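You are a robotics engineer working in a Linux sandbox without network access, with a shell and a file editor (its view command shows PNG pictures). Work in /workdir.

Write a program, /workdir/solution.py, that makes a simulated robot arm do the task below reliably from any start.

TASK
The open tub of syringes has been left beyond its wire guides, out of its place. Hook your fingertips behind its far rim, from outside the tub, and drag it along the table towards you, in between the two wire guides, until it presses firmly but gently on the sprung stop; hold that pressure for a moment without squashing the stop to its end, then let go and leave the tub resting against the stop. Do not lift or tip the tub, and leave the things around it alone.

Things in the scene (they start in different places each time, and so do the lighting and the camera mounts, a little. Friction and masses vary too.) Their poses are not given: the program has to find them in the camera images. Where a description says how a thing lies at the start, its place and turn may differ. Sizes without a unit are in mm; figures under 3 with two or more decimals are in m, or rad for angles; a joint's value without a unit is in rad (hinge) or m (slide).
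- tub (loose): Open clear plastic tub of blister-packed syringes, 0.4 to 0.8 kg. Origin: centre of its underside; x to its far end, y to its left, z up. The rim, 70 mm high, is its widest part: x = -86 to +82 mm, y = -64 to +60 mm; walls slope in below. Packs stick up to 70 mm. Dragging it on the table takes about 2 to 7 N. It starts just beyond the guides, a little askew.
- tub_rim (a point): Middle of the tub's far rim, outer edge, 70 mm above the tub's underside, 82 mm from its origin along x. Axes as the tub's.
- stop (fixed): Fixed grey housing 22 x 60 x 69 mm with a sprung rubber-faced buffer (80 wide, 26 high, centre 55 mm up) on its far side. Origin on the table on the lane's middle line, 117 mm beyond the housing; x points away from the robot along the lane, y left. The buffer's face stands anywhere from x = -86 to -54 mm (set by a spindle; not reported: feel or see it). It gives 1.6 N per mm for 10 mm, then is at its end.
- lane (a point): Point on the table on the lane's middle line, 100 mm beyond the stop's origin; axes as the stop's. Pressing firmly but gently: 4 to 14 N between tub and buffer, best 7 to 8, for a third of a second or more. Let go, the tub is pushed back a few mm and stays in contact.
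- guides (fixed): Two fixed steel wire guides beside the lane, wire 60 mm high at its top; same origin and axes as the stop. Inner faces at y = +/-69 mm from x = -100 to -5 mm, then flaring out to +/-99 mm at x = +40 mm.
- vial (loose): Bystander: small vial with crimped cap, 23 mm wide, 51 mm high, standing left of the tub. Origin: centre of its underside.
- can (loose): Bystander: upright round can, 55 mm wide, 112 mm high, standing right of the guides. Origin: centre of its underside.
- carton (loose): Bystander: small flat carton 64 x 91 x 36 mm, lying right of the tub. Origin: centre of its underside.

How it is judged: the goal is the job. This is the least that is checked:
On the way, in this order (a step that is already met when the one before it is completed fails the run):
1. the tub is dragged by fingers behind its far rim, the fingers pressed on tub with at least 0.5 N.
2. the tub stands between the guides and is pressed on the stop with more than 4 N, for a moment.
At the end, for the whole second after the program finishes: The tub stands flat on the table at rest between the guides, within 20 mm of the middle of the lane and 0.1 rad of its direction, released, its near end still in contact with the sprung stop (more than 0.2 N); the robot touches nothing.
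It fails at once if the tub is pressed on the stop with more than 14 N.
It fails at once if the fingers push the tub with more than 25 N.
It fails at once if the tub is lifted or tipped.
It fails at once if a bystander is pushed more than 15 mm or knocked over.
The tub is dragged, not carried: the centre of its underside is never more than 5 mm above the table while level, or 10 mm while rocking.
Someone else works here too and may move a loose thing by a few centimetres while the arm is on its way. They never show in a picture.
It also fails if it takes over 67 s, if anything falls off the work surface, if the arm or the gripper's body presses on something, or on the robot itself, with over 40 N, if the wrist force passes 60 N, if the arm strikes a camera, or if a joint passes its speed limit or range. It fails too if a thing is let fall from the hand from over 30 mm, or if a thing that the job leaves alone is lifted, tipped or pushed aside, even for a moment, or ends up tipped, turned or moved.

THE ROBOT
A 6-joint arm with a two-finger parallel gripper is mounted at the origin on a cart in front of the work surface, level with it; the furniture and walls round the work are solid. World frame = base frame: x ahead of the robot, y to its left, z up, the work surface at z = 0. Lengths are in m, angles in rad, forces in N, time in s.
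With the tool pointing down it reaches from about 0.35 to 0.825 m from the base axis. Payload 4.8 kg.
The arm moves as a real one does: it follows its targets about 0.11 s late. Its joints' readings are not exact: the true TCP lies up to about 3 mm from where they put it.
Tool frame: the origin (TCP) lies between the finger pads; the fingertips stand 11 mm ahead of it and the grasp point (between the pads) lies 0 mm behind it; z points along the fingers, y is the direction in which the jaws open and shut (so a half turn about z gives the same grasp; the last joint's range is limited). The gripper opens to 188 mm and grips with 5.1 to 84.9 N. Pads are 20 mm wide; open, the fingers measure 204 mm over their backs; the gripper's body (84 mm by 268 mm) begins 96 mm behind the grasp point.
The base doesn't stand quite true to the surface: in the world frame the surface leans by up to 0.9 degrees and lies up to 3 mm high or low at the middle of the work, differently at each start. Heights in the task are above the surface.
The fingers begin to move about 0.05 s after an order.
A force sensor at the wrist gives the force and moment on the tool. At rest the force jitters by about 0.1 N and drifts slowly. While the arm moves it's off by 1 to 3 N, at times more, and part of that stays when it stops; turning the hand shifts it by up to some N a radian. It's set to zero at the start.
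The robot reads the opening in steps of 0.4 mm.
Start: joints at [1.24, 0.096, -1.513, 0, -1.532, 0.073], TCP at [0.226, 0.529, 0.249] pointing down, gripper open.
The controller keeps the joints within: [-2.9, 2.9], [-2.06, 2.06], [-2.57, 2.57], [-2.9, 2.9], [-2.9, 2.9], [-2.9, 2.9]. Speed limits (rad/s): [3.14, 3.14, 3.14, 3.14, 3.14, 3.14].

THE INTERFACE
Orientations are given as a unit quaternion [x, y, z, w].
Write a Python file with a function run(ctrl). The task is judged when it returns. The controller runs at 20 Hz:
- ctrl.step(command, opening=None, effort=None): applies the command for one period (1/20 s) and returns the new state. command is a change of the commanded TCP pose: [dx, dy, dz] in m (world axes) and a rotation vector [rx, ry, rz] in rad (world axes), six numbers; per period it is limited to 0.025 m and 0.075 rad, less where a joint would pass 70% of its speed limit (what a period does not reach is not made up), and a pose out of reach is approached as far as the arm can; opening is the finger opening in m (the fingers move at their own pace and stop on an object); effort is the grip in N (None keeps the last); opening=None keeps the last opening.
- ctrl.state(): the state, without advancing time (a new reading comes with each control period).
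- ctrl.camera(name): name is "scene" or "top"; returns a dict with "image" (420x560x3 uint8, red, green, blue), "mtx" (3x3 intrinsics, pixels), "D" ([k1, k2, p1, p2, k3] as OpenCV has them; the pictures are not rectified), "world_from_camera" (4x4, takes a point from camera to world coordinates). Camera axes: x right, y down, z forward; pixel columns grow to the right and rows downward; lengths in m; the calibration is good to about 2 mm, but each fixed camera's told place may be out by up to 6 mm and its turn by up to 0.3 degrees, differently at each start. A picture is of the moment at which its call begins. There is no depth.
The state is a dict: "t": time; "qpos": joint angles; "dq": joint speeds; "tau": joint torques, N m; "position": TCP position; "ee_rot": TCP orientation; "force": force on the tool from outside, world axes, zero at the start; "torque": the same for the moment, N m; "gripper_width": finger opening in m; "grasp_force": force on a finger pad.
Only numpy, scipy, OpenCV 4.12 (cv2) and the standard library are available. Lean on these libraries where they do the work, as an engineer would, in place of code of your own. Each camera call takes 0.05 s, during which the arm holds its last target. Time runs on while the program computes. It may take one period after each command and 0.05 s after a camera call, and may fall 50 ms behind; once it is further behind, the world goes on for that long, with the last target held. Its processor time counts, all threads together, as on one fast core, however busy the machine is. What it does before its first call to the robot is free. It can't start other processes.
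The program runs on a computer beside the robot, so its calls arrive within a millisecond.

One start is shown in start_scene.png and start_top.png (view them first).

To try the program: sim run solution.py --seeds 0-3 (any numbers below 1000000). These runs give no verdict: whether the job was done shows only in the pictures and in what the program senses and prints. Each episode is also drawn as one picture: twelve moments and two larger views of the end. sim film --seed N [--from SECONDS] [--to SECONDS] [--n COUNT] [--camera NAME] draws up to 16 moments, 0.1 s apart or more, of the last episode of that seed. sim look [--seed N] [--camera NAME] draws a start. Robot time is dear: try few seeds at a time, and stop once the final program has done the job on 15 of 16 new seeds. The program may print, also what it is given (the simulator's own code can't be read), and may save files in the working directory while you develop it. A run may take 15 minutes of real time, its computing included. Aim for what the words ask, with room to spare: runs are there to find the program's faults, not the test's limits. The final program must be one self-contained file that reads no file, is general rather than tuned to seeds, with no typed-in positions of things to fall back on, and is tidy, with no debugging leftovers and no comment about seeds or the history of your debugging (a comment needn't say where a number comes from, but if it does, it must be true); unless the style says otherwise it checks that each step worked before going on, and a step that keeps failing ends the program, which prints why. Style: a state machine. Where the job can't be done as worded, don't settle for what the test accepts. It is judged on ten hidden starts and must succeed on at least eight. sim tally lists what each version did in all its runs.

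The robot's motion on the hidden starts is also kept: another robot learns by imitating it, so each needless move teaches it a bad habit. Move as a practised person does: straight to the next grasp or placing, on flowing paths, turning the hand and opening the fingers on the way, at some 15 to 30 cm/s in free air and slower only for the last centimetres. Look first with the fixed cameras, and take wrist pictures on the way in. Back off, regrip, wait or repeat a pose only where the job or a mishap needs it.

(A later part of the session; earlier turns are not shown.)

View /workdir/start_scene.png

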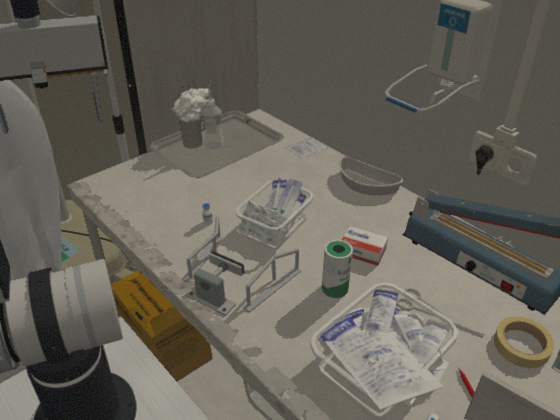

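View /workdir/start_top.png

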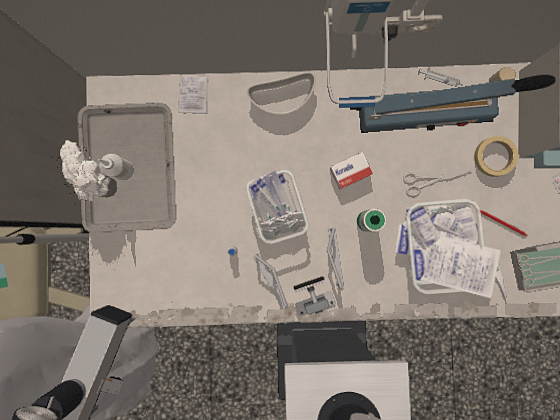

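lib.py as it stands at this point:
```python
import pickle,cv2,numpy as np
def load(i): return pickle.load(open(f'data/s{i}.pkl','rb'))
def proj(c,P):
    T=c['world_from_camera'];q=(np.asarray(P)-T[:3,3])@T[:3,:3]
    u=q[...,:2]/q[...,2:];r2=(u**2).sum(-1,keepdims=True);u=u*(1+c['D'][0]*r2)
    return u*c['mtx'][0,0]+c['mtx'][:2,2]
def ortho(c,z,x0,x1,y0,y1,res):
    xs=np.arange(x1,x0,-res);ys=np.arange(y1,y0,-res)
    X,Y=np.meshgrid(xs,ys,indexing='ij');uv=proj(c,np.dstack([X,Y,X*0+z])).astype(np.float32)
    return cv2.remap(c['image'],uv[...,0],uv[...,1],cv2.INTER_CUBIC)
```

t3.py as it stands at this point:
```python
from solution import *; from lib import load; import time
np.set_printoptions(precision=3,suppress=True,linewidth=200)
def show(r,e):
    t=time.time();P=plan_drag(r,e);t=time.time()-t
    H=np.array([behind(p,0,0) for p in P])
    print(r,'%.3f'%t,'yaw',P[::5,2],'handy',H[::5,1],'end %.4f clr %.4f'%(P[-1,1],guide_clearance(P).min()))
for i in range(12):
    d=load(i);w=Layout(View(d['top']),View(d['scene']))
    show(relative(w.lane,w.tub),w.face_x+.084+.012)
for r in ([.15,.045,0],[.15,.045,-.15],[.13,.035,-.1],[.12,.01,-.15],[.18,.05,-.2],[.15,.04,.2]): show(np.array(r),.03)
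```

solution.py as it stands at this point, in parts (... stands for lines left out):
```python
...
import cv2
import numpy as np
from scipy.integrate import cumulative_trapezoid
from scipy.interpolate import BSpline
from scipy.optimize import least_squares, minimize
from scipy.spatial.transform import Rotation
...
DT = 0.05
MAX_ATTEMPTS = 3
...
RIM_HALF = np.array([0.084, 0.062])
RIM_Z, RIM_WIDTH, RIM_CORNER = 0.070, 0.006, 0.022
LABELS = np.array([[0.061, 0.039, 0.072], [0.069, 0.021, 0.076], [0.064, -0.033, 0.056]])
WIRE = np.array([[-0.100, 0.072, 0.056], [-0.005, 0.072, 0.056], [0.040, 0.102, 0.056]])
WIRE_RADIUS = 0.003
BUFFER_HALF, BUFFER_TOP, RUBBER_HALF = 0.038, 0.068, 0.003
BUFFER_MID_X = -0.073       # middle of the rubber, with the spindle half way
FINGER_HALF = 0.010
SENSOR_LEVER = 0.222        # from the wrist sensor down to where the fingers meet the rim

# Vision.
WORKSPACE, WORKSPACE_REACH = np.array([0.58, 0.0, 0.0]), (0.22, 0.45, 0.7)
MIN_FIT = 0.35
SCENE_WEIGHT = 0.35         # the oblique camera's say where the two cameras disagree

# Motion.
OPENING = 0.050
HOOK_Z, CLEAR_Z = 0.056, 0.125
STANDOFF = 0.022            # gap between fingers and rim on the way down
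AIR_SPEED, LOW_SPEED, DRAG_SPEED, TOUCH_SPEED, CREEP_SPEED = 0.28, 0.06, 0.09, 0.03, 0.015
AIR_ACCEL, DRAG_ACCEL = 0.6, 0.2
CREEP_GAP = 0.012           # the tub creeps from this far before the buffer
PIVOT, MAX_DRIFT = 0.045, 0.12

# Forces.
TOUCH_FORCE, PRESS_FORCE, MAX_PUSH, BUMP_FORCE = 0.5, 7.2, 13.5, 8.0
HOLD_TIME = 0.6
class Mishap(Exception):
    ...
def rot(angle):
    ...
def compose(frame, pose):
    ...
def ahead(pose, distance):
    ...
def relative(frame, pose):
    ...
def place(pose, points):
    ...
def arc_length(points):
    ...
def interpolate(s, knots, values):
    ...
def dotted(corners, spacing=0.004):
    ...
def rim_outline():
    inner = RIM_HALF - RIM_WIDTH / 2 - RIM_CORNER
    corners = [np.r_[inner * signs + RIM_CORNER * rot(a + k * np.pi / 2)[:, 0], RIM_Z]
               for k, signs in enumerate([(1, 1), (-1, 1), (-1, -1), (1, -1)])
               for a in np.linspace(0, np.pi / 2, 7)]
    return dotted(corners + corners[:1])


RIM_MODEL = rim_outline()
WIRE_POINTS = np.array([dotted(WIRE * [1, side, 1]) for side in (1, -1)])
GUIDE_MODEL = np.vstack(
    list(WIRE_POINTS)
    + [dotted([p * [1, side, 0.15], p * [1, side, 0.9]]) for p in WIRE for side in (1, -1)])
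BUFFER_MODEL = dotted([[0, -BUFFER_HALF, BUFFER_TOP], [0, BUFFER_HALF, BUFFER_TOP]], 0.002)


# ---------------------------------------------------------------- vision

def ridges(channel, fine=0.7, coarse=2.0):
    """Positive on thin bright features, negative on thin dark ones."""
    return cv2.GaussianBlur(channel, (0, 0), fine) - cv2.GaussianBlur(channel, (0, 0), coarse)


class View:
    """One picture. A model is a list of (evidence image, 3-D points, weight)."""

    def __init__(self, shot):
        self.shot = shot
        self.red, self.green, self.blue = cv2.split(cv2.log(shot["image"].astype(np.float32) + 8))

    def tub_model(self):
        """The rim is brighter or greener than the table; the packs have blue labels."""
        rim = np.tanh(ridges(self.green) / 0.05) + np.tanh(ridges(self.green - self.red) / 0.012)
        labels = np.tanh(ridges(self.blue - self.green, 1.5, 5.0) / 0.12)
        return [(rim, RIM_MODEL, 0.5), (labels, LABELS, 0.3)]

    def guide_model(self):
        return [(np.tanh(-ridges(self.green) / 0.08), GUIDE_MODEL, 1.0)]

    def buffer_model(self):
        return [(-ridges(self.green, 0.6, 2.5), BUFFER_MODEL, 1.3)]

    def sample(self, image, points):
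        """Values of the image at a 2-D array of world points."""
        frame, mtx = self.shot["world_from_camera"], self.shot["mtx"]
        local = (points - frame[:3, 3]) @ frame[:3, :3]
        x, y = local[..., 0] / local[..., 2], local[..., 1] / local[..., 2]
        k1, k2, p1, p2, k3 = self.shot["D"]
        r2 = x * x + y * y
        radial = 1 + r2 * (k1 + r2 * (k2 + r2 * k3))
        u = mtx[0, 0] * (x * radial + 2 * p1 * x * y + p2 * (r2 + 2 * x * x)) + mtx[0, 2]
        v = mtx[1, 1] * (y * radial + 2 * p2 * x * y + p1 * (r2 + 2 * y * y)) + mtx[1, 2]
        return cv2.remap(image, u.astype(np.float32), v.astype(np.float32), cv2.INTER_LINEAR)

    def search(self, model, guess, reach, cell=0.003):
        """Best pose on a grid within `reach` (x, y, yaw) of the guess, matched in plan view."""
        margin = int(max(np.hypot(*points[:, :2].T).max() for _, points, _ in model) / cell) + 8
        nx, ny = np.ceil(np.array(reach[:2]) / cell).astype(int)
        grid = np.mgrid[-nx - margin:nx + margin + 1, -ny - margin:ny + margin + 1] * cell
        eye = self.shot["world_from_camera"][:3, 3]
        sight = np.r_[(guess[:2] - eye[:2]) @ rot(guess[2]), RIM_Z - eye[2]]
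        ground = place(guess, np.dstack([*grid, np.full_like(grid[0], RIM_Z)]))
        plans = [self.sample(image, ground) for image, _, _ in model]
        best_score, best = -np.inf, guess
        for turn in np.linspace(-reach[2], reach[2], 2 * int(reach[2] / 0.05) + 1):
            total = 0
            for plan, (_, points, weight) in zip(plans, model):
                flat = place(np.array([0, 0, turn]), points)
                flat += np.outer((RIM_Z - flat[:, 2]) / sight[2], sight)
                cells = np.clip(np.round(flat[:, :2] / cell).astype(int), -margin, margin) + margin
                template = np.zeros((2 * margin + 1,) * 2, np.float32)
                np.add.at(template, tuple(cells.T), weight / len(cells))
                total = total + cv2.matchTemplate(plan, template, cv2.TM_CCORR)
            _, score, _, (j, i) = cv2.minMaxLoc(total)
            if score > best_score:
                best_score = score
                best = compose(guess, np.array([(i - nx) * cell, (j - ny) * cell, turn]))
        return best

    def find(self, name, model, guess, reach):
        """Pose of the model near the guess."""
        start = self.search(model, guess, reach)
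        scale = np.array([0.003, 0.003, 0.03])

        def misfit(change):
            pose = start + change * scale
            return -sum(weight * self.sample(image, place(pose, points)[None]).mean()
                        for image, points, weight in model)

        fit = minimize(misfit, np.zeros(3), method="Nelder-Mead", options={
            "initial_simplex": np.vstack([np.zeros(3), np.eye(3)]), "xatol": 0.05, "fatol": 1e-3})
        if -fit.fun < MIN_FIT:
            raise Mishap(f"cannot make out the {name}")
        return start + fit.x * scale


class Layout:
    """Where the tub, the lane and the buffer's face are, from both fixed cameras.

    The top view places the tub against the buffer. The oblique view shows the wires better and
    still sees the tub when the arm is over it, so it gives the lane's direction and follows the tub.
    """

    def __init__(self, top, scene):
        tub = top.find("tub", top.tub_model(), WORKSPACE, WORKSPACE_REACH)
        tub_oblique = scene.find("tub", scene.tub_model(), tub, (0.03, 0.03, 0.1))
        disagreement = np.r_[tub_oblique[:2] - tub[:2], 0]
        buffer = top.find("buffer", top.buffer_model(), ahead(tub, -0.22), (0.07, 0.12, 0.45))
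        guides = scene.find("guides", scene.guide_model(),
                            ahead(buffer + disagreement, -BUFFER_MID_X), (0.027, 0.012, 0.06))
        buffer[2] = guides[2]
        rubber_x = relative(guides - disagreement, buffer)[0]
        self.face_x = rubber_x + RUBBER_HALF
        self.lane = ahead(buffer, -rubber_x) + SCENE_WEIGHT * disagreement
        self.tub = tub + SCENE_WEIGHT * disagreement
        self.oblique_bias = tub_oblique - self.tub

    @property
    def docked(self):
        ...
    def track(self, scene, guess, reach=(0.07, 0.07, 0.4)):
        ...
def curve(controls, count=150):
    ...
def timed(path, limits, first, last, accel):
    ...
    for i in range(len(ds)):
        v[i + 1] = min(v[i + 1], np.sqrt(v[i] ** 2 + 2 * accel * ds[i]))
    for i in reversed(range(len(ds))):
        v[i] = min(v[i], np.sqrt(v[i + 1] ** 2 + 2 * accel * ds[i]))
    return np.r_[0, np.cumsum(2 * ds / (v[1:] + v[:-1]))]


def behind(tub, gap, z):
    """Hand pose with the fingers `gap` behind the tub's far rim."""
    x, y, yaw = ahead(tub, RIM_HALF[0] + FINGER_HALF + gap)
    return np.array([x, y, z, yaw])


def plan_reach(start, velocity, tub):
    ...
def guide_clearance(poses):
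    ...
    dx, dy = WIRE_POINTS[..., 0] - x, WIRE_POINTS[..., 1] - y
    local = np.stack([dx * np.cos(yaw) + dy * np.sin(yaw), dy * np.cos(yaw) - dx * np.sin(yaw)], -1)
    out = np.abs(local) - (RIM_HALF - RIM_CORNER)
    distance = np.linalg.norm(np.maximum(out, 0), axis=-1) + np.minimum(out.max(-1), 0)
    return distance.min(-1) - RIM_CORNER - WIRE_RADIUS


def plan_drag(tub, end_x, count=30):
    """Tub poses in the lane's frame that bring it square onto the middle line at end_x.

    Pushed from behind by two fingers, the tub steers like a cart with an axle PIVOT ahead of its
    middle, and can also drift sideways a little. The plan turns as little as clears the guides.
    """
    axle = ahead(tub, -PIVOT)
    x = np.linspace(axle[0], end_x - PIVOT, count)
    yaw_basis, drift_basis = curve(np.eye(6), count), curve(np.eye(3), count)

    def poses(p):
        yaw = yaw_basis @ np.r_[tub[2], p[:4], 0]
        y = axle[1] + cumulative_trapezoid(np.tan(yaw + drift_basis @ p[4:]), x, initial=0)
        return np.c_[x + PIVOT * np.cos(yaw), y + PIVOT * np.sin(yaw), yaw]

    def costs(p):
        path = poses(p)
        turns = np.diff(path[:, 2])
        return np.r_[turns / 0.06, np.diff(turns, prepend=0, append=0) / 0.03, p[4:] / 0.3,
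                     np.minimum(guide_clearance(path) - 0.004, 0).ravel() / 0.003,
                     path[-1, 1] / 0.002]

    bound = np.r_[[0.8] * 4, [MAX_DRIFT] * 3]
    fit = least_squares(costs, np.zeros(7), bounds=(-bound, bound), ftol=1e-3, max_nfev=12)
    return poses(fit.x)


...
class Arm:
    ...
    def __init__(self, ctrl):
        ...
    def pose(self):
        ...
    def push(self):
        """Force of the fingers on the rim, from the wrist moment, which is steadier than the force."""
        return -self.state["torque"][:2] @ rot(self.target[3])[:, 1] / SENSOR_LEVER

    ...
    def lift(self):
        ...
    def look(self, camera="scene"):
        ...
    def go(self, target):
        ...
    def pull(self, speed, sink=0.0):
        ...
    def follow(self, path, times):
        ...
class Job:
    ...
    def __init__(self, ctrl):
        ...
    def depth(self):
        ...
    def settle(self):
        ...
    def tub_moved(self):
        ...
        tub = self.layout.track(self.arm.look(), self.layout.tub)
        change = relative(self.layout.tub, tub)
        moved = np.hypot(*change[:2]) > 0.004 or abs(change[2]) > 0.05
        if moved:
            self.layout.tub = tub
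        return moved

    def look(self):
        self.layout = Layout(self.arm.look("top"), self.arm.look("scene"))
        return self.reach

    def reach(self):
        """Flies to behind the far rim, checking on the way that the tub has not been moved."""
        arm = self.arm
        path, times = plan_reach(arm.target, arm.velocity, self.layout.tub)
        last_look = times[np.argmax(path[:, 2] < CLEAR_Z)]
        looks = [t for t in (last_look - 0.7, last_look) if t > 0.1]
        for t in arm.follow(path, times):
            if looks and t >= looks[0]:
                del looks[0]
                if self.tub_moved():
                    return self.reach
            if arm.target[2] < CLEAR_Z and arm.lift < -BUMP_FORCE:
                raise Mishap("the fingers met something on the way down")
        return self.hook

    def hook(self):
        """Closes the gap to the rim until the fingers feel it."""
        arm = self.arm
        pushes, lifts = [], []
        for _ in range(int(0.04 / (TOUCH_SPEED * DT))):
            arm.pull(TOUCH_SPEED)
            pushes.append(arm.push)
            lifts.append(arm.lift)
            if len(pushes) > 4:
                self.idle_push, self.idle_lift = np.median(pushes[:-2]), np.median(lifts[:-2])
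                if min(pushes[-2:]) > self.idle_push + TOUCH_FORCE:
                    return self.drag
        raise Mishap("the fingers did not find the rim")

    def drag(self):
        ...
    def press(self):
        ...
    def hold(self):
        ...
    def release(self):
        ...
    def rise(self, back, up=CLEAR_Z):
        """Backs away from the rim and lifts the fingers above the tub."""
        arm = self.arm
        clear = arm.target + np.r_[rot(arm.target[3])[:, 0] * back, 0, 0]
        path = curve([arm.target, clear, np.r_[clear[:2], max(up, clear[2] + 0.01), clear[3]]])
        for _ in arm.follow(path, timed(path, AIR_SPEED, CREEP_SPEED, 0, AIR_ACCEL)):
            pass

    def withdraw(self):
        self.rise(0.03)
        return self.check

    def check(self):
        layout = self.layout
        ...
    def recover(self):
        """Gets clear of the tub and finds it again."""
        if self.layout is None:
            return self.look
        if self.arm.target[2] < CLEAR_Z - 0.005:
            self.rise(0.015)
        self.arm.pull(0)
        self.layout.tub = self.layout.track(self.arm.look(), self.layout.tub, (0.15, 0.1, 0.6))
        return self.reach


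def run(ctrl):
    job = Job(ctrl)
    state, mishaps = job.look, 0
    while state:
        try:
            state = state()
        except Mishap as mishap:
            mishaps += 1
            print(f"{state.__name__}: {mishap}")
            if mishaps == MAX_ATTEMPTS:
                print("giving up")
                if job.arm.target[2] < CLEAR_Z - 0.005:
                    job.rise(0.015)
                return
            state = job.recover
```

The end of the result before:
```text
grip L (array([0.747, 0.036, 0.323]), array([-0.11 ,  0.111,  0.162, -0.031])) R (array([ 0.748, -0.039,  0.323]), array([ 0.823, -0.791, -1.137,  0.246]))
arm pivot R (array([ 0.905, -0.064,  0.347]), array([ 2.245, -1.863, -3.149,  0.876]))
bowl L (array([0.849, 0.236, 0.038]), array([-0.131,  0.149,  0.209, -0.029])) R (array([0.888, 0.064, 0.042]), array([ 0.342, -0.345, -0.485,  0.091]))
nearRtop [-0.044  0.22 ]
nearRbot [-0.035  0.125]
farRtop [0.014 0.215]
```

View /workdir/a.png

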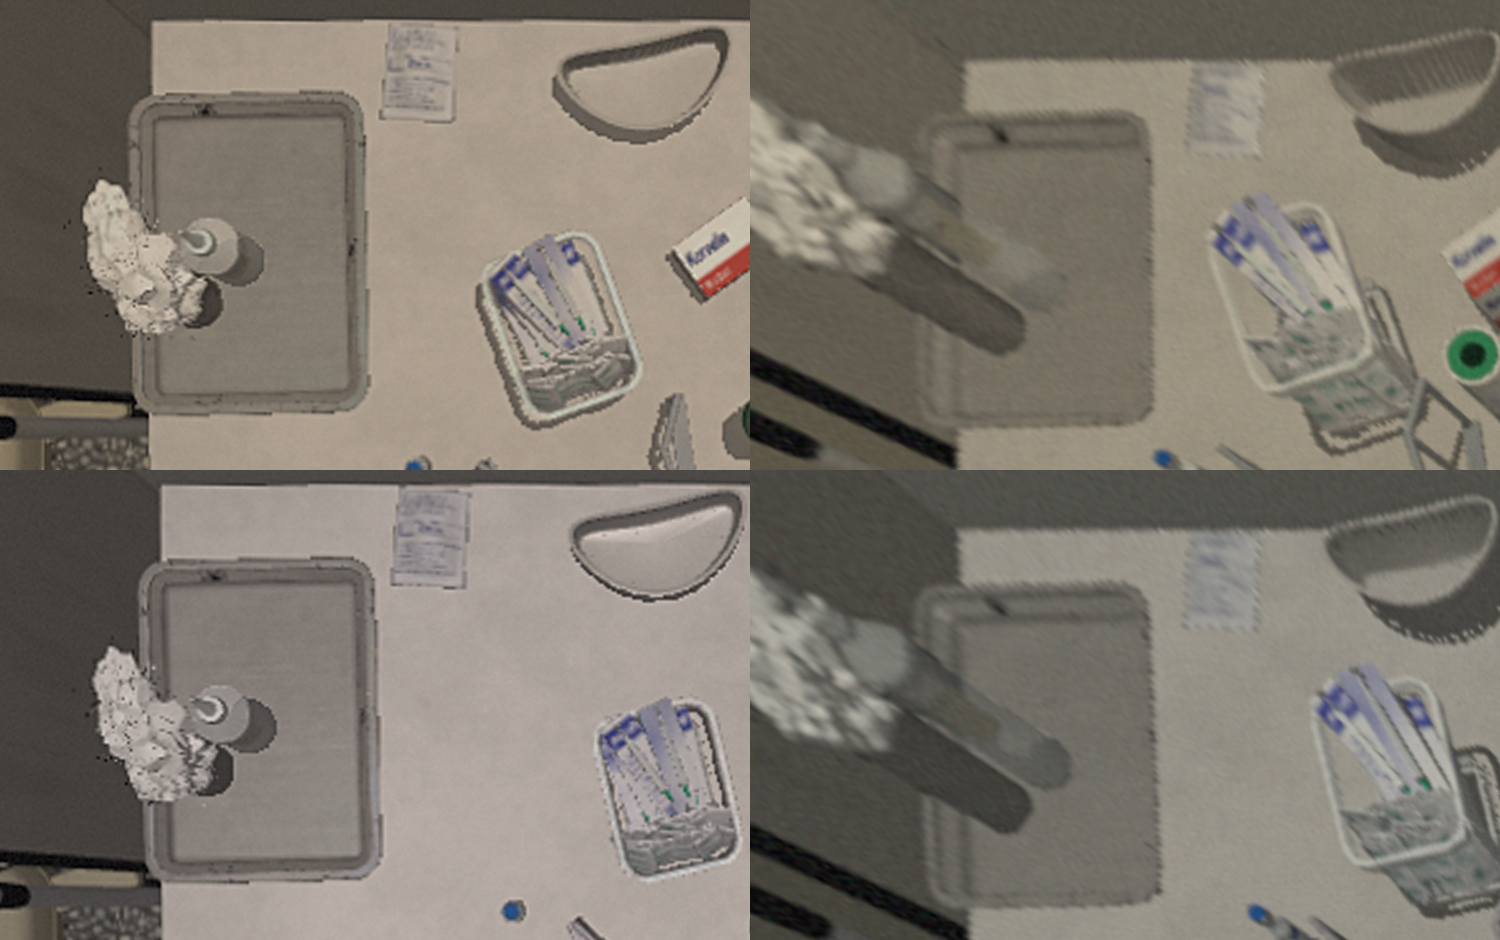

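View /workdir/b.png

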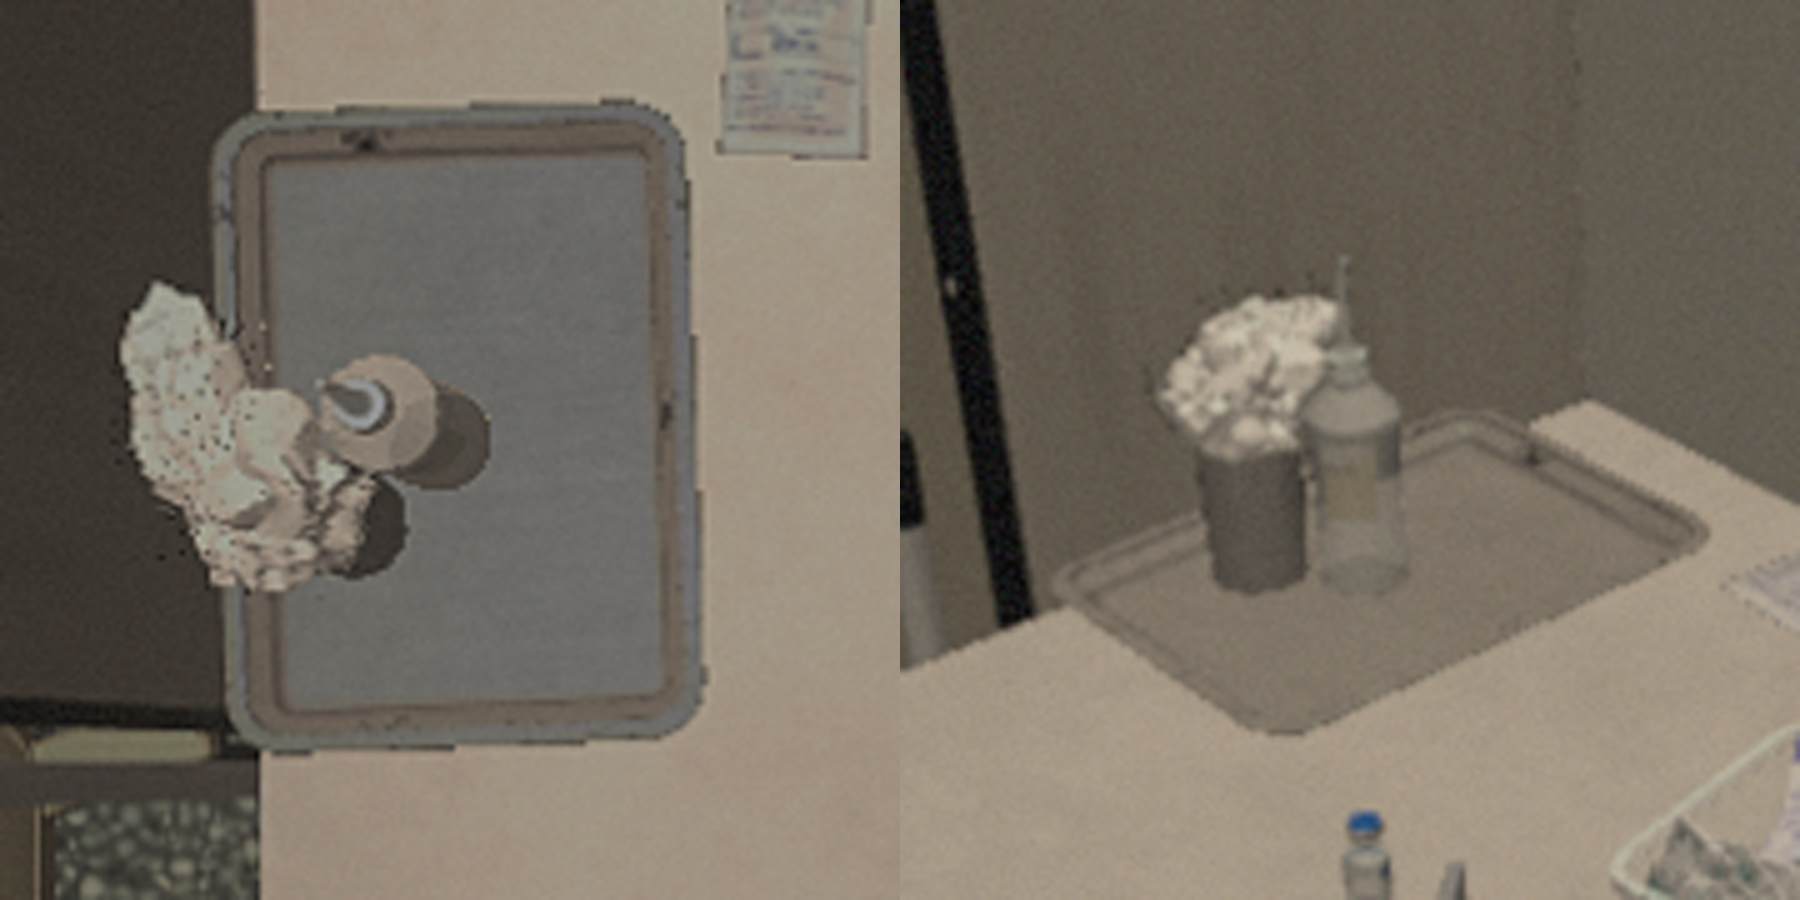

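```bash
cd /workdir; cat > edit.py <<'E'
s=open('solution.py').read()
def rep(a,b):
    global s
    assert s.count(a)==1,a
    s=s.replace(a,b)
rep('''FINGER_HALF = 0.010
''','''# The wall dispenser's lever overhangs the bench: half of its loop, from the middle of its grip.
LEVER = np.array([[0.150, 0.063, 0.345], [0.035, 0.063, 0.327], [0.010, 0.055, 0.324], [0, 0.037, 0.323]])
LEVER_RADIUS = 0.010
FINGER_HALF = 0.010
BODY_MIDDLE, BODY_HALF = 0.158, np.array([0.042, 0.134, 0.062])   # the gripper's body, above the TCP
''')
rep('SENSOR_LEVER = 0.222        #','MOMENT_ARM = 0.222          #')
rep('/ SENSOR_LEVER','/ MOMENT_ARM')
rep('''BUFFER_MODEL = ''','''LEVER_MODEL = dotted(np.vstack([LEVER, LEVER[::-1] * [1, -1, 1]]))
GRIP_MODEL = dotted([LEVER[-1] - [0, 0, 0.007], LEVER[-1] * [1, -1, 1] - [0, 0, 0.007]])
BUFFER_MODEL = ''')
rep('''    def sample(self''','''    def lever_model(self):
        """A bright wire loop with a blue grip."""
        return [(np.tanh(ridges(self.green) / 0.08), LEVER_MODEL, 0.5),
                (np.tanh(ridges(self.blue - self.red, 1.0, 4.0) / 0.2), GRIP_MODEL, 0.5)]

    def sample(self''')
rep('''        eye = self''','''        level = model[0][1][:, 2].mean()
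        eye = self''')
rep('RIM_Z - eye[2]','level - eye[2]');rep('np.full_like(grid[0], RIM_Z)','np.full_like(grid[0], level)');rep('(RIM_Z - flat','(level - flat')
rep('''        self.oblique_bias = tub_oblique - self.tub
''','''        self.oblique_bias = tub_oblique - self.tub
        lever = scene.find("dispenser's lever", scene.lever_model(), WORKSPACE, (0.3, 0.3, 0.0))
        self.lever = place(lever, LEVER_MODEL)
''')
rep('"""Where the tub, the lane and the buffer\'s face are, from both fixed cameras.','"""Where the tub, the lane, the buffer\'s face and the lever are, from both fixed cameras.')
a=s.index('def behind(');b=s.index('def plan_drag(')
s=s[:a]+'''def box_distance(points, half):
    """Distance of points from a box about the origin; negative inside."""
    out = np.abs(points) - half
    return np.linalg.norm(np.maximum(out, 0), axis=-1) + np.minimum(out.max(-1), 0)


def seen_from(poses, points):
    """x and y of the points in the frame of each of the planar poses."""
    x, y, yaw = poses.T[:, :, None]
    dx, dy = points[:, 0] - x, points[:, 1] - y
    return np.dstack([dx * np.cos(yaw) + dy * np.sin(yaw), dy * np.cos(yaw) - dx * np.sin(yaw)])


def lever_clearance(path, lever):
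    """Least gap between the gripper's body and the lever along a path of hand poses."""
    local = np.dstack([seen_from(path[:, [0, 1, 3]], lever), lever[:, 2] - path[:, 2:3] - BODY_MIDDLE])
    return box_distance(local, BODY_HALF).min() - LEVER_RADIUS


def dodge(path_with_swerve, lever):
    """The path with the least swerve to the left that clears the lever."""
    for swerve in np.arange(0, 0.2, 0.015):
        path = path_with_swerve(swerve)
        if lever_clearance(path[::3], lever) > min(LEVER_MARGIN, 0.8 * lever_clearance(path[:1], lever)):
            return path
    raise Mishap("the hand has no way past the dispenser's lever")


def behind(tub, gap, left, z):
    """Hand pose with the fingers `gap` behind the tub's far rim and `left` of its middle."""
    x, y, yaw = compose(tub, np.array([RIM_HALF[0] + FINGER_HALF + gap, left, 0]))
    return np.array([x, y, z, yaw])


def plan_reach(start, velocity, tub, lever):
    """An arc from the moving hand, over the tub and down behind its far rim."""
    def arc(swerve):
        over = behind(tub, STANDOFF, 1.3 * swerve, min(start[2], CLEAR_Z + 0.02))
        return curve([start, start + 0.08 * velocity + 0.05 * (over - start), over,
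                      behind(tub, STANDOFF, 1.1 * swerve, CLEAR_Z - 0.025),
                      behind(tub, STANDOFF, 0.8 * swerve, HOOK_Z + 0.01),
                      behind(tub, STANDOFF, 0.1 * swerve, HOOK_Z),
                      behind(tub, STANDOFF - 0.008, 0, HOOK_Z)])

    path = dodge(arc, lever)
    to_go = arc_length(path[::-1, :3])[::-1]
    limits = np.interp(to_go, [0, 0.15], [LOW_SPEED, AIR_SPEED])
    return path, timed(path, limits, np.linalg.norm(velocity[:3]), TOUCH_SPEED, AIR_ACCEL)


def plan_retreat(start, back, lever):
    """An arc away from the rim and up until the fingers are above the tub."""
    def arc(swerve):
        x, y, yaw = compose(start[[0, 1, 3]], np.array([back, swerve, 0]))
        return curve([start, [x, y, start[2], yaw], [x, y, CLEAR_Z + 0.005, yaw]])

    path = dodge(arc, lever)
    return path, timed(path, AIR_SPEED, CREEP_SPEED, 0, AIR_ACCEL)


def guide_clearance(poses):
    """For tub poses in the lane's frame, the gap between the rim and each guide."""
    gaps = [box_distance(seen_from(poses, wire), RIM_HALF - RIM_CORNER).min(-1) for wire in WIRE_POINTS]
    return np.array(gaps) - RIM_CORNER - WIRE_RADIUS


'''+s[b:]
rep('plan_reach(arm.target, arm.velocity, self.layout.tub)','plan_reach(arm.target, arm.velocity, self.layout.tub, self.layout.lever)')
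rep('STANDOFF = 0.022','LEVER_MARGIN = 0.022\nSTANDOFF = 0.022')
rep("7.2, 13.5","7.6, 13.5")
a=s.index('    def rise(');b=s.index('    def withdraw(')
s=s[:a]+s[b:]
rep('''    def look(self):
''','''    def retreat(self, back):
        """Lifts the fingers clear of the tub, if they are not so already."""
        if self.arm.target[2] < CLEAR_Z:
            for _ in self.arm.follow(*plan_retreat(self.arm.target, back, self.layout.lever)):
                pass

    def look(self):
''')
rep('self.rise(0.03)','self.retreat(0.03)')
rep('''        if self.arm.target[2] < CLEAR_Z - 0.005:
            self.rise(0.015)
''','''        self.retreat(0.015)
''')
a=s.index('def run(')
s=s[:a]+'''def run(ctrl):
    job = Job(ctrl)
    state, mishaps = job.look, 0
    while state:
        try:
            state = state()
        except Mishap as mishap:
            mishaps += 1
            print(f"{state.__name__}: {mishap}")
            if state == job.give_up:
                return
            state = job.recover if mishaps < MAX_ATTEMPTS else job.give_up
'''
rep('''        return self.reach


def run''','''        return self.reach

    def give_up(self):
        print(f"giving up after {MAX_ATTEMPTS} attempts")
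        self.retreat(0.015)


def run''')
rep('''        arm = self.arm
        pushes, lifts = [], []
''','''        arm = self.arm
        if self.tub_moved():
            hand = relative(ahead(self.layout.tub, RIM_HALF[0]), arm.target[[0, 1, 3]])
            if not FINGER_HALF < hand[0] < 0.04 or abs(hand[1]) > 0.008 or abs(hand[2]) > 0.08:
                raise Mishap("the tub was moved as the fingers came down")
        pushes, lifts = [], []
''')
open('solution.py','w').write(s)
E
python3 edit.py
cat > t3.py <<'E'
import solution
from solution import *; from lib import load,proj; import time,glob,pickle
np.set_printoptions(precision=3,suppress=True,linewidth=200)
S=[(load(i)['top'],load(i)['scene']) for i in range(12)]+[[s[2] for s in pickle.load(open(f,'rb'))['shots'][:2]] for f in sorted(glob.glob('data/r_*'))[2:]]
st=np.array([.225,.53,.246,1.167]);V=[]
for a,b in S:
    t=time.time();w=Layout(View(a),View(b));t=time.time()-t
    t1=time.time();p,T=plan_reach(st,np.zeros(4),w.tub,w.lever);t1=time.time()-t1
    k=np.argmax(p[:,2]<.09)
    print('%.2f %.3f'%(t,t1),w.lever[len(w.lever)//2],w.lever[0],'end',p[-1],'clr %.3f'%lever_clearance(p,w.lever),'T %.2f'%T[-1],relative(w.tub,p[k,[0,1,3]]))
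for c in (a,b):
    im=cv2.resize(c['image'],None,fx=3,fy=3)
    for u in proj(c,w.lever):cv2.circle(im,tuple(((u+.5)*3).astype(int)),1,(255,0,0),-1)
    V.append(im[:500,800:1600])
cv2.imwrite('a.png',np.hstack(V)[...,::-1])
for tub in ([.61,.11,.3],[.63,.10,.1],[.63,.13,.4],[.6,.08,-.1]):
    p,T=plan_reach(st,np.zeros(4),np.array(tub),w.lever);k=np.argmax(p[:,2]<.09);print(tub,lever_clearance(p,w.lever),T[-1],relative(np.array(tub),p[k,[0,1,3]]))
    q,_=plan_retreat(p[-1],.015,w.lever);print(q[-1]-q[0])
E
python3 t3.py
```

View /workdir/a.png

```text
0.12 0.001 [0.756 0.001 0.323] [0.904 0.066 0.345] end [0.698 0.274 0.056 0.354] clr 0.082 T 3.05 [ 0.116  0.    -0.   ]
0.12 0.001 [0.762 0.002 0.323] [0.913 0.06  0.345] end [ 0.676  0.228  0.056 -0.122] clr 0.061 T 3.08 [ 0.116 -0.     0.   ]
0.11 0.001 [0.748 0.003 0.323] [0.899 0.059 0.345] end [ 0.696  0.238  0.056 -0.049] clr 0.038 T 3.12 [ 0.116 -0.     0.   ]
0.11 0.004 [0.746 0.003 0.323] [0.892 0.072 0.345] end [0.701 0.16  0.056 0.236] clr 0.027 T 3.26 [0.116 0.059 0.   ]
0.12 0.001 [ 0.748 -0.007  0.323] [0.899 0.05  0.345] end [0.698 0.312 0.056 0.043] clr 0.119 T 3.00 [ 0.116 -0.     0.   ]
0.12 0.002 [0.757 0.004 0.323] [0.907 0.062 0.345] end [0.693 0.207 0.056 0.057] clr 0.028 T 3.14 [0.116 0.015 0.   ]
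0.12 0.001 [0.766 0.009 0.323] [0.918 0.064 0.345] end [0.686 0.262 0.056 0.3  ] clr 0.071 T 3.04 [ 0.116 -0.     0.   ]
0.12 0.001 [ 0.749 -0.003  0.323] [0.9   0.054 0.345] end [0.71  0.246 0.056 0.046] clr 0.048 T 3.15 [ 0.116 -0.     0.   ]
0.12 0.001 [0.76  0.007 0.323] [0.911 0.064 0.345] end [0.673 0.279 0.056 0.131] clr 0.086 T 2.97 [0.116 0.    0.   ]
0.12 0.001 [0.762 0.006 0.323] [0.91  0.071 0.345] end [0.71  0.289 0.056 0.199] clr 0.088 T 3.07 [ 0.116 -0.    -0.   ]
0.12 0.001 [0.766 0.005 0.323] [0.917 0.061 0.345] end [0.676 0.142 0.056 0.033] clr 0.026 T 3.26 [0.116 0.    0.   ]
0.12 0.003 [0.741 0.001 0.323] [0.887 0.069 0.345] end [0.682 0.194 0.056 0.07 ] clr 0.029 T 3.13 [0.116 0.03  0.   ]
0.12 0.003 [0.76  0.013 0.323] [0.91  0.074 0.345] end [0.685 0.171 0.056 0.157] clr 0.025 T 3.18 [0.116 0.045 0.   ]
0.12 0.001 [0.758 0.009 0.323] [0.904 0.077 0.345] end [0.705 0.244 0.056 0.116] clr 0.037 T 3.13 [ 0.116 -0.    -0.   ]
0.12 0.002 [0.756 0.004 0.323] [0.909 0.055 0.345] end [0.699 0.32  0.056 0.243] clr 0.126 T 2.99 [ 0.116 -0.    -0.   ]
0.12 0.004 [ 0.748 -0.012  0.323] [0.899 0.046 0.345] end [ 0.687  0.146  0.056 -0.044] clr 0.030 T 3.31 [0.116 0.059 0.   ]
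0.12 0.004 [0.755 0.005 0.323] [0.906 0.063 0.345] end [0.716 0.16  0.056 0.199] clr 0.025 T 3.31 [ 0.116  0.059 -0.   ]
0.11 0.001 [0.763 0.008 0.323] [0.915 0.064 0.345] end [0.669 0.317 0.056 0.225] clr 0.127 T 2.90 [0.116 0.    0.   ]
0.12 0.002 [ 0.739 -0.004  0.323] [0.89  0.054 0.345] end [0.71  0.2   0.056 0.346] clr 0.026 T 3.17 [ 0.116  0.015 -0.   ]
0.11 0.001 [0.759 0.005 0.323] [0.909 0.064 0.345] end [0.705 0.279 0.056 0.057] clr 0.076 T 3.07 [ 0.116 -0.     0.   ]
[0.61, 0.11, 0.3] 0.025750755820182894 3.328262627586688 [0.116 0.074 0.   ]
[-0.012  0.09   0.074  0.   ]
[0.63, 0.1, 0.1] 0.022814831139437705 3.606500623027375 [0.116 0.119 0.   ]
[0.001 0.136 0.074 0.   ]
[0.63, 0.13, 0.4] 0.02238395816470977 3.2694368045310447 [0.116 0.045 0.   ]
[-0.01   0.061  0.074  0.   ]
[0.6, 0.08, -0.1] 0.024489195149395154 3.8222706470710155 [0.116 0.178 0.   ]
[0.034 0.193 0.074 0.   ]
```

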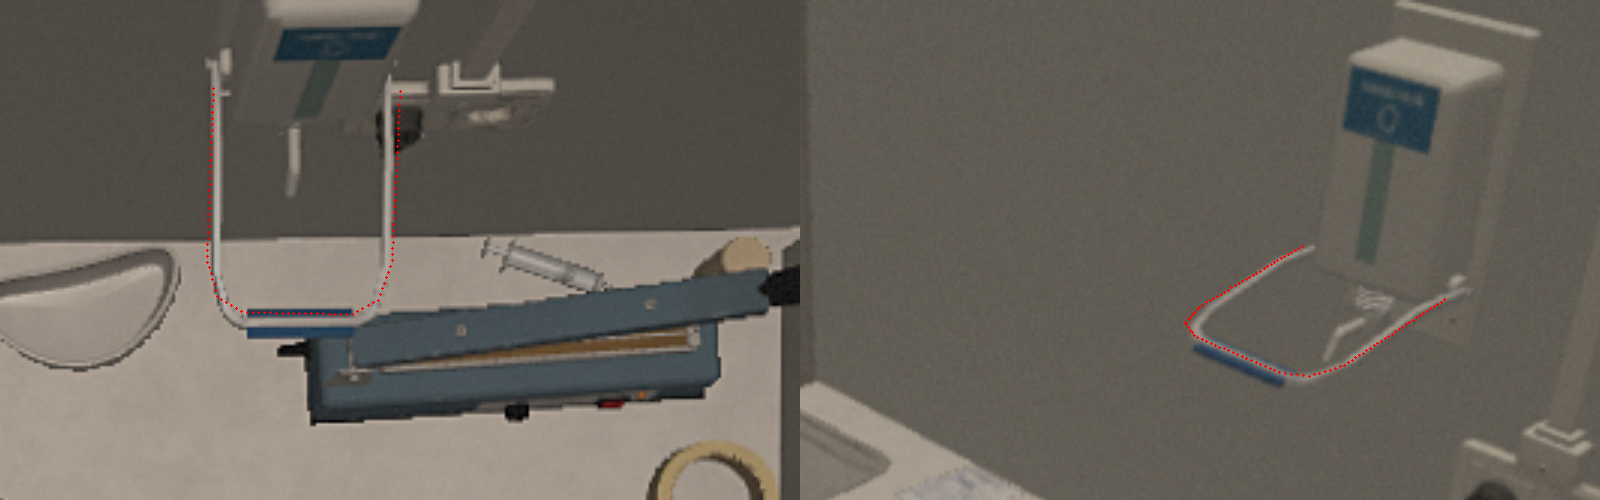

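```bash
cd /workdir; cat > edit.py <<'E'
s=open('solution.py').read()
def rep(a,b):
    global s
    assert s.count(a)==1,a
    s=s.replace(a,b)
rep('''        self.lever = place''','''        lever = top.find("dispenser's lever", top.lever_model(), lever, (0.03, 0.03, 0.0))
        self.lever = place''')
rep("[[0.150, 0.063, 0.345], [0.035, 0.063, 0.327], [0.010, 0.055, 0.324], [0, 0.037, 0.323]]","[[0.150, 0.060, 0.345], [0.035, 0.060, 0.327], [0.010, 0.053, 0.324], [0, 0.037, 0.323]]")
open('solution.py','w').write(s)
E
python3 edit.py; sh mkdev.sh
cat > t3.py <<'E'
import dev
from dev import *; from lib import load,proj; import time,glob,pickle
np.set_printoptions(precision=3,suppress=True,linewidth=200)
S=[(load(i)['top'],load(i)['scene']) for i in range(12)]+[[s[2] for s in pickle.load(open(f,'rb'))['shots'][:2]] for f in sorted(glob.glob('data/r_*'))[2:]]
st=np.array([.225,.53,.246,1.167]);V=[]
for a,b in S:
    FITS.clear();w=Layout(View(a),View(b))
    p,T=plan_reach(st,np.zeros(4),w.tub,w.lever)
    k=np.argmax(p[:,2]<.09)
    print(FITS,w.lever[len(w.lever)//2],'end',p[-1],'clr %.3f'%lever_clearance(p,w.lever),relative(w.tub,p[k,[0,1,3]])[1].round(3),'crash %.3f'%lever_clearance(np.array([[.705,.174,.132,.225]]),w.lever))
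E
python3 t3.py
```

```text
[1.09, 0.69, 1.06, 0.4, 0.85, 0.51] [0.747 0.01  0.323] end [0.698 0.274 0.056 0.354] clr 0.075 0.0 crash -0.024
[0.82, 0.56, 0.88, 0.58, 0.9, 0.78] [ 0.77  -0.004  0.323] end [ 0.676  0.228  0.056 -0.122] clr 0.071 -0.0 crash -0.004
[1.04, 0.63, 1.15, 0.67, 0.9, 0.74] [ 0.769 -0.003  0.323] end [ 0.696  0.238  0.056 -0.049] clr 0.056 -0.0 crash -0.006
[0.92, 0.73, 0.83, 0.72, 0.87, 0.81] [ 0.761 -0.006  0.323] end [0.701 0.16  0.056 0.236] clr 0.030 0.045 crash -0.006
[0.68, 0.89, 1.13, 0.73, 0.9, 0.71] [ 0.762 -0.004  0.323] end [0.698 0.312 0.056 0.043] clr 0.122 -0.0 crash -0.007
[0.72, 0.82, 1.06, 0.7, 0.89, 0.68] [0.761 0.001 0.323] end [0.693 0.207 0.056 0.057] clr 0.034 0.015 crash -0.012
[0.56, 0.75, 0.67, 0.67, 0.89, 0.65] [ 0.769 -0.004  0.323] end [0.686 0.262 0.056 0.3  ] clr 0.087 -0.0 crash -0.005
[0.91, 0.8, 0.92, 0.72, 0.89, 0.72] [ 0.764 -0.006  0.323] end [0.71  0.246 0.056 0.046] clr 0.057 -0.0 crash -0.005
[0.78, 0.86, 1.17, 0.67, 0.91, 0.73] [0.774 0.003 0.323] end [0.673 0.279 0.056 0.131] clr 0.097 0.0 crash -0.005
[0.85, 0.95, 1.06, 0.7, 0.85, 0.73] [ 0.766 -0.003  0.323] end [0.71  0.289 0.056 0.199] clr 0.102 -0.0 crash -0.007
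[1.04, 0.57, 0.56, 0.54, 0.85, 0.67] [ 0.767 -0.001  0.323] end [0.676 0.142 0.056 0.033] clr 0.026 0.0 crash -0.008
[1.04, 0.63, 1.07, 0.62, 0.81, 0.79] [0.757 0.001 0.323] end [0.682 0.194 0.056 0.07 ] clr 0.028 0.015 crash -0.013
[1.06, 0.61, 1.07, 0.62, 0.8, 0.79] [0.763 0.008 0.323] end [0.685 0.171 0.056 0.157] clr 0.032 0.045 crash -0.014
[0.85, 0.76, 1.14, 0.72, 0.91, 0.8] [0.762 0.001 0.323] end [0.705 0.244 0.056 0.116] clr 0.050 -0.0 crash -0.013
[0.91, 0.7, 0.58, 0.63, 0.88, 0.7] [ 0.77  -0.     0.323] end [0.699 0.32  0.056 0.243] clr 0.134 -0.0 crash -0.006
[0.68, 0.78, 0.56, 0.64, 0.91, 0.65] [ 0.764 -0.001  0.323] end [ 0.687  0.146  0.056 -0.044] clr 0.022 0.03 crash -0.010
[1.02, 0.99, 0.6, 0.69, 0.89, 0.64] [ 0.757 -0.002  0.323] end [0.716 0.16  0.056 0.199] clr 0.032 0.059 crash -0.010
[0.88, 0.88, 1.1, 0.74, 0.91, 0.78] [ 0.764 -0.003  0.323] end [0.669 0.317 0.056 0.225] clr 0.140 0.0 crash -0.007
[1.06, 0.78, 0.65, 0.69, 0.85, 0.75] [0.765 0.004 0.323] end [0.71  0.2   0.056 0.346] clr 0.029 0.015 crash -0.012
[0.96, 0.63, 0.94, 0.71, 0.88, 0.77] [0.763 0.004 0.323] end [0.705 0.279 0.056 0.057] clr 0.081 -0.0 crash -0.012
```

```bash
cd /workdir; sed -i 's/ridges(self.blue - self.red, 1.0, 4.0) \/ 0.2/ridges(self.blue - self.red, 2.5, 7.0) \/ 0.2/' solution.py; sh mkdev.sh; python3 t3.py | cut -c1-130
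cat > t10.py <<'E'
from dev import *; from lib import load
np.set_printoptions(precision=4,suppress=True,linewidth=200)
d=load(0);top,scene=View(d['top']),View(d['scene'])
tub = top.find("tub", top.tub_model(), WORKSPACE, WORKSPACE_REACH)
to = scene.find("tub", scene.tub_model(), tub, (0.03, 0.03, 0.1));dis=np.r_[to[:2]-tub[:2],0]
b = top.find("buffer", top.buffer_model(), ahead(tub, -0.22), (0.07, 0.12, 0.45))
g=ahead(b+dis,.073);print(dis,b,g)
for r in ((.027,.012,.06),(.035,.018,.1)):
    print(scene.search(scene.guide_model(),g,r),scene.find('',scene.guide_model(),g,r),FITS[-1])
E
python3 t10.py
```

```text
[1.09, 0.69, 1.06, 0.4, 0.78, 0.55] [0.753 0.01  0.323] end [0.698 0.274 0.056 0.354] clr 0.077 0.0 crash -0.020
[0.82, 0.56, 0.88, 0.58, 0.82, 0.61] [ 0.758 -0.005  0.323] end [ 0.676  0.228  0.056 -0.122] clr 0.061 -0.0 crash -0.007
[1.04, 0.63, 1.15, 0.67, 0.82, 0.62] [ 0.757 -0.004  0.323] end [ 0.696  0.238  0.056 -0.049] clr 0.050 -0.0 crash -0.008
[0.92, 0.73, 0.83, 0.72, 0.79, 0.69] [ 0.75  -0.006  0.323] end [0.701 0.16  0.056 0.236] clr 0.027 0.045 crash -0.009
[0.68, 0.89, 1.13, 0.73, 0.85, 0.61] [ 0.751 -0.006  0.323] end [0.698 0.312 0.056 0.043] clr 0.120 -0.0 crash -0.009
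[0.72, 0.82, 1.06, 0.7, 0.82, 0.59] [ 0.751 -0.001  0.323] end [0.693 0.207 0.056 0.057] clr 0.032 0.015 crash -0.014
[0.56, 0.75, 0.67, 0.67, 0.8, 0.52] [ 0.759 -0.006  0.323] end [0.686 0.262 0.056 0.3  ] clr 0.085 -0.0 crash -0.007
[0.91, 0.8, 0.92, 0.72, 0.79, 0.58] [ 0.752 -0.003  0.323] end [0.71  0.246 0.056 0.046] clr 0.051 -0.0 crash -0.011
[0.78, 0.86, 1.17, 0.67, 0.85, 0.62] [0.764 0.002 0.323] end [0.673 0.279 0.056 0.131] clr 0.094 0.0 crash -0.012
[0.85, 0.95, 1.06, 0.7, 0.77, 0.64] [ 0.755 -0.004  0.323] end [0.71  0.289 0.056 0.199] clr 0.100 -0.0 crash -0.010
[1.04, 0.57, 0.56, 0.54, 0.76, 0.53] [0.756 0.002 0.323] end [0.676 0.142 0.056 0.033] clr 0.024 0.045 crash -0.014
[1.04, 0.63, 1.07, 0.62, 0.74, 0.65] [ 0.745 -0.001  0.323] end [0.682 0.194 0.056 0.07 ] clr 0.036 0.03 crash -0.015
[1.06, 0.61, 1.07, 0.62, 0.7, 0.7] [0.751 0.006 0.323] end [0.685 0.171 0.056 0.157] clr 0.027 0.045 crash -0.020
[0.85, 0.76, 1.14, 0.72, 0.84, 0.68] [0.751 0.002 0.323] end [0.705 0.244 0.056 0.116] clr 0.046 -0.0 crash -0.016
[0.91, 0.7, 0.58, 0.63, 0.81, 0.57] [ 0.76  -0.002  0.323] end [0.699 0.32  0.056 0.243] clr 0.132 -0.0 crash -0.010
[0.68, 0.78, 0.56, 0.64, 0.85, 0.5] [ 0.752 -0.003  0.323] end [ 0.687  0.146  0.056 -0.044] clr 0.027 0.059 crash -0.012
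[1.02, 0.99, 0.6, 0.69, 0.82, 0.61] [ 0.747 -0.004  0.323] end [0.716 0.16  0.056 0.199] clr 0.031 0.059 crash -0.012
[0.88, 0.88, 1.1, 0.74, 0.84, 0.69] [ 0.753 -0.006  0.323] end [0.669 0.317 0.056 0.225] clr 0.138 0.0 crash -0.009
[1.06, 0.78, 0.65, 0.69, 0.77, 0.66] [0.754 0.003 0.323] end [0.71  0.2   0.056 0.346] clr 0.027 0.015 crash -0.016
[0.96, 0.63, 0.94, 0.71, 0.78, 0.64] [0.751 0.003 0.323] end [0.705 0.279 0.056 0.057] clr 0.079 -0.0 crash -0.016
[ 0.008  -0.0055  0.    ] [0.396  0.1894 0.3412] [0.4728 0.2083 0.3412]
[0.4615 0.2043 0.3412] [0.4578 0.2052 0.3696] 0.4
[0.4541 0.1985 0.2912] [0.4543 0.1974 0.3224] 0.62
```

```bash
cd /workdir; cat > edit.py <<'E'
s=open('solution.py').read()
def rep(a,b):
    global s
    assert s.count(a)==1,a
    s=s.replace(a,b)
rep("def search(self, model, guess, reach, cell=0.003):","def search(self, model, guess, reach, cell):")
rep("2 * int(reach[2] / 0.05) + 1","2 * round(0.07 * reach[2] / cell) + 1")
rep("def find(self, name, model, guess, reach):","def find(self, name, model, guess, reach, cell=0.003):")
rep("self.search(model, guess, reach)","self.search(model, guess, reach, cell)")
rep("(0.027, 0.012, 0.06))","(0.03, 0.012, 0.06), 0.0015)")
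rep("/ cell) + 8","/ cell) + int(0.04 / cell)")
open('solution.py','w').write(s)
E
python3 edit.py; sh mkdev.sh
cat > t10.py <<'E'
from dev import *; from lib import load; import glob,pickle,time
np.set_printoptions(precision=4,suppress=True,linewidth=200)
S=[(load(i)['top'],load(i)['scene']) for i in range(12)]+[[s[2] for s in pickle.load(open(f,'rb'))['shots'][:2]] for f in sorted(glob.glob('data/r_*'))[2:]]
rg=np.random.default_rng(0)
for a,b in S:
    top,scene=View(a),View(b);FITS.clear();t=time.time();w=Layout(top,scene);t=time.time()-t;f=list(FITS)
    gm,tm=scene.guide_model(),scene.tub_model();g0=w.lane+np.r_[w.oblique_bias[:2],0]
    G=np.array([scene.find('',gm,compose(g0,rg.uniform(-1,1,3)*[.02,.006,.04]),(.03,.012,.06),.0015) for k in range(12)])
    t1=time.time();T=np.array([w.track(View(b),compose(w.tub,rg.uniform(-1,1,3)*[.05,.05,.3])) for k in range(12)]);t1=(time.time()-t1)/12
    print('%.2f %.3f'%(t,t1),f,'face %.3f'%w.face_x,np.ptp(G,axis=0),np.ptp(T,axis=0))
E
python3 t10.py
```

```text
0.15 0.039 [1.09, 0.69, 1.06, 0.62, 0.78, 0.55] face -0.049 [0.0002 0.0002 0.0012] [0.0003 0.0002 0.0051]
0.14 0.040 [0.82, 0.56, 0.88, 0.58, 0.82, 0.61] face -0.058 [0.0005 0.0003 0.0035] [0.0002 0.0003 0.0085]
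0.14 0.039 [1.04, 0.63, 1.15, 0.67, 0.82, 0.62] face -0.072 [0.0004 0.0003 0.0032] [0.0004 0.0002 0.0059]
0.14 0.039 [0.92, 0.73, 0.83, 0.73, 0.79, 0.69] face -0.054 [0.0001 0.0001 0.0014] [0.0003 0.0004 0.0059]
0.14 0.039 [0.68, 0.89, 1.13, 0.73, 0.85, 0.61] face -0.061 [0.0005 0.0004 0.0025] [0.0002 0.0002 0.0057]
0.14 0.038 [0.72, 0.82, 1.06, 0.7, 0.82, 0.59] face -0.066 [0.0003 0.0004 0.0016] [0.0003 0.0003 0.0035]
0.14 0.039 [0.56, 0.75, 0.67, 0.67, 0.8, 0.52] face -0.058 [0.0002 0.0002 0.0019] [0.0003 0.0002 0.0025]
0.14 0.039 [0.91, 0.8, 0.92, 0.72, 0.79, 0.58] face -0.079 [0.0008 0.0003 0.0056] [0.0002 0.0001 0.0022]
0.15 0.039 [0.78, 0.86, 1.17, 0.67, 0.85, 0.62] face -0.053 [0.0002 0.0001 0.0013] [0.0003 0.0002 0.006 ]
0.14 0.040 [0.85, 0.95, 1.06, 0.7, 0.77, 0.64] face -0.083 [0.0002 0.0002 0.0013] [0.0002 0.0003 0.0019]
0.14 0.038 [1.04, 0.57, 0.56, 0.54, 0.76, 0.53] face -0.064 [0.0003 0.0003 0.0027] [0.0005 0.0004 0.0037]
0.14 0.040 [1.04, 0.63, 1.07, 0.62, 0.74, 0.65] face -0.073 [0.0004 0.0002 0.0028] [0.0002 0.0002 0.0024]
0.14 0.039 [1.06, 0.61, 1.07, 0.62, 0.7, 0.7] face -0.060 [0.0003 0.0002 0.0022] [0.0003 0.0003 0.0026]
0.15 0.040 [0.85, 0.76, 1.14, 0.72, 0.84, 0.68] face -0.079 [0.0017 0.0004 0.0154] [0.0004 0.0001 0.0043]
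0.14 0.040 [0.91, 0.7, 0.58, 0.63, 0.81, 0.57] face -0.059 [0.0004 0.0002 0.003 ] [0.0004 0.0002 0.0052]
0.15 0.040 [0.68, 0.78, 0.56, 0.64, 0.85, 0.5] face -0.054 [0.0002 0.0002 0.0024] [0.0002 0.0002 0.0042]
0.15 0.041 [1.02, 0.99, 0.6, 0.69, 0.82, 0.61] face -0.051 [0.0002 0.0002 0.0017] [0.0003 0.0002 0.006 ]
0.15 0.041 [0.88, 0.88, 1.1, 0.74, 0.84, 0.69] face -0.077 [0.002  0.0003 0.0117] [0.0002 0.0002 0.0031]
0.15 0.039 [1.06, 0.78, 0.65, 0.69, 0.77, 0.66] face -0.060 [0.0001 0.0002 0.001 ] [0.0004 0.0002 0.004 ]
0.14 0.039 [0.96, 0.63, 0.94, 0.71, 0.78, 0.64] face -0.058 [0.0019 0.0002 0.0106] [0.0007 0.0005 0.0087]
```

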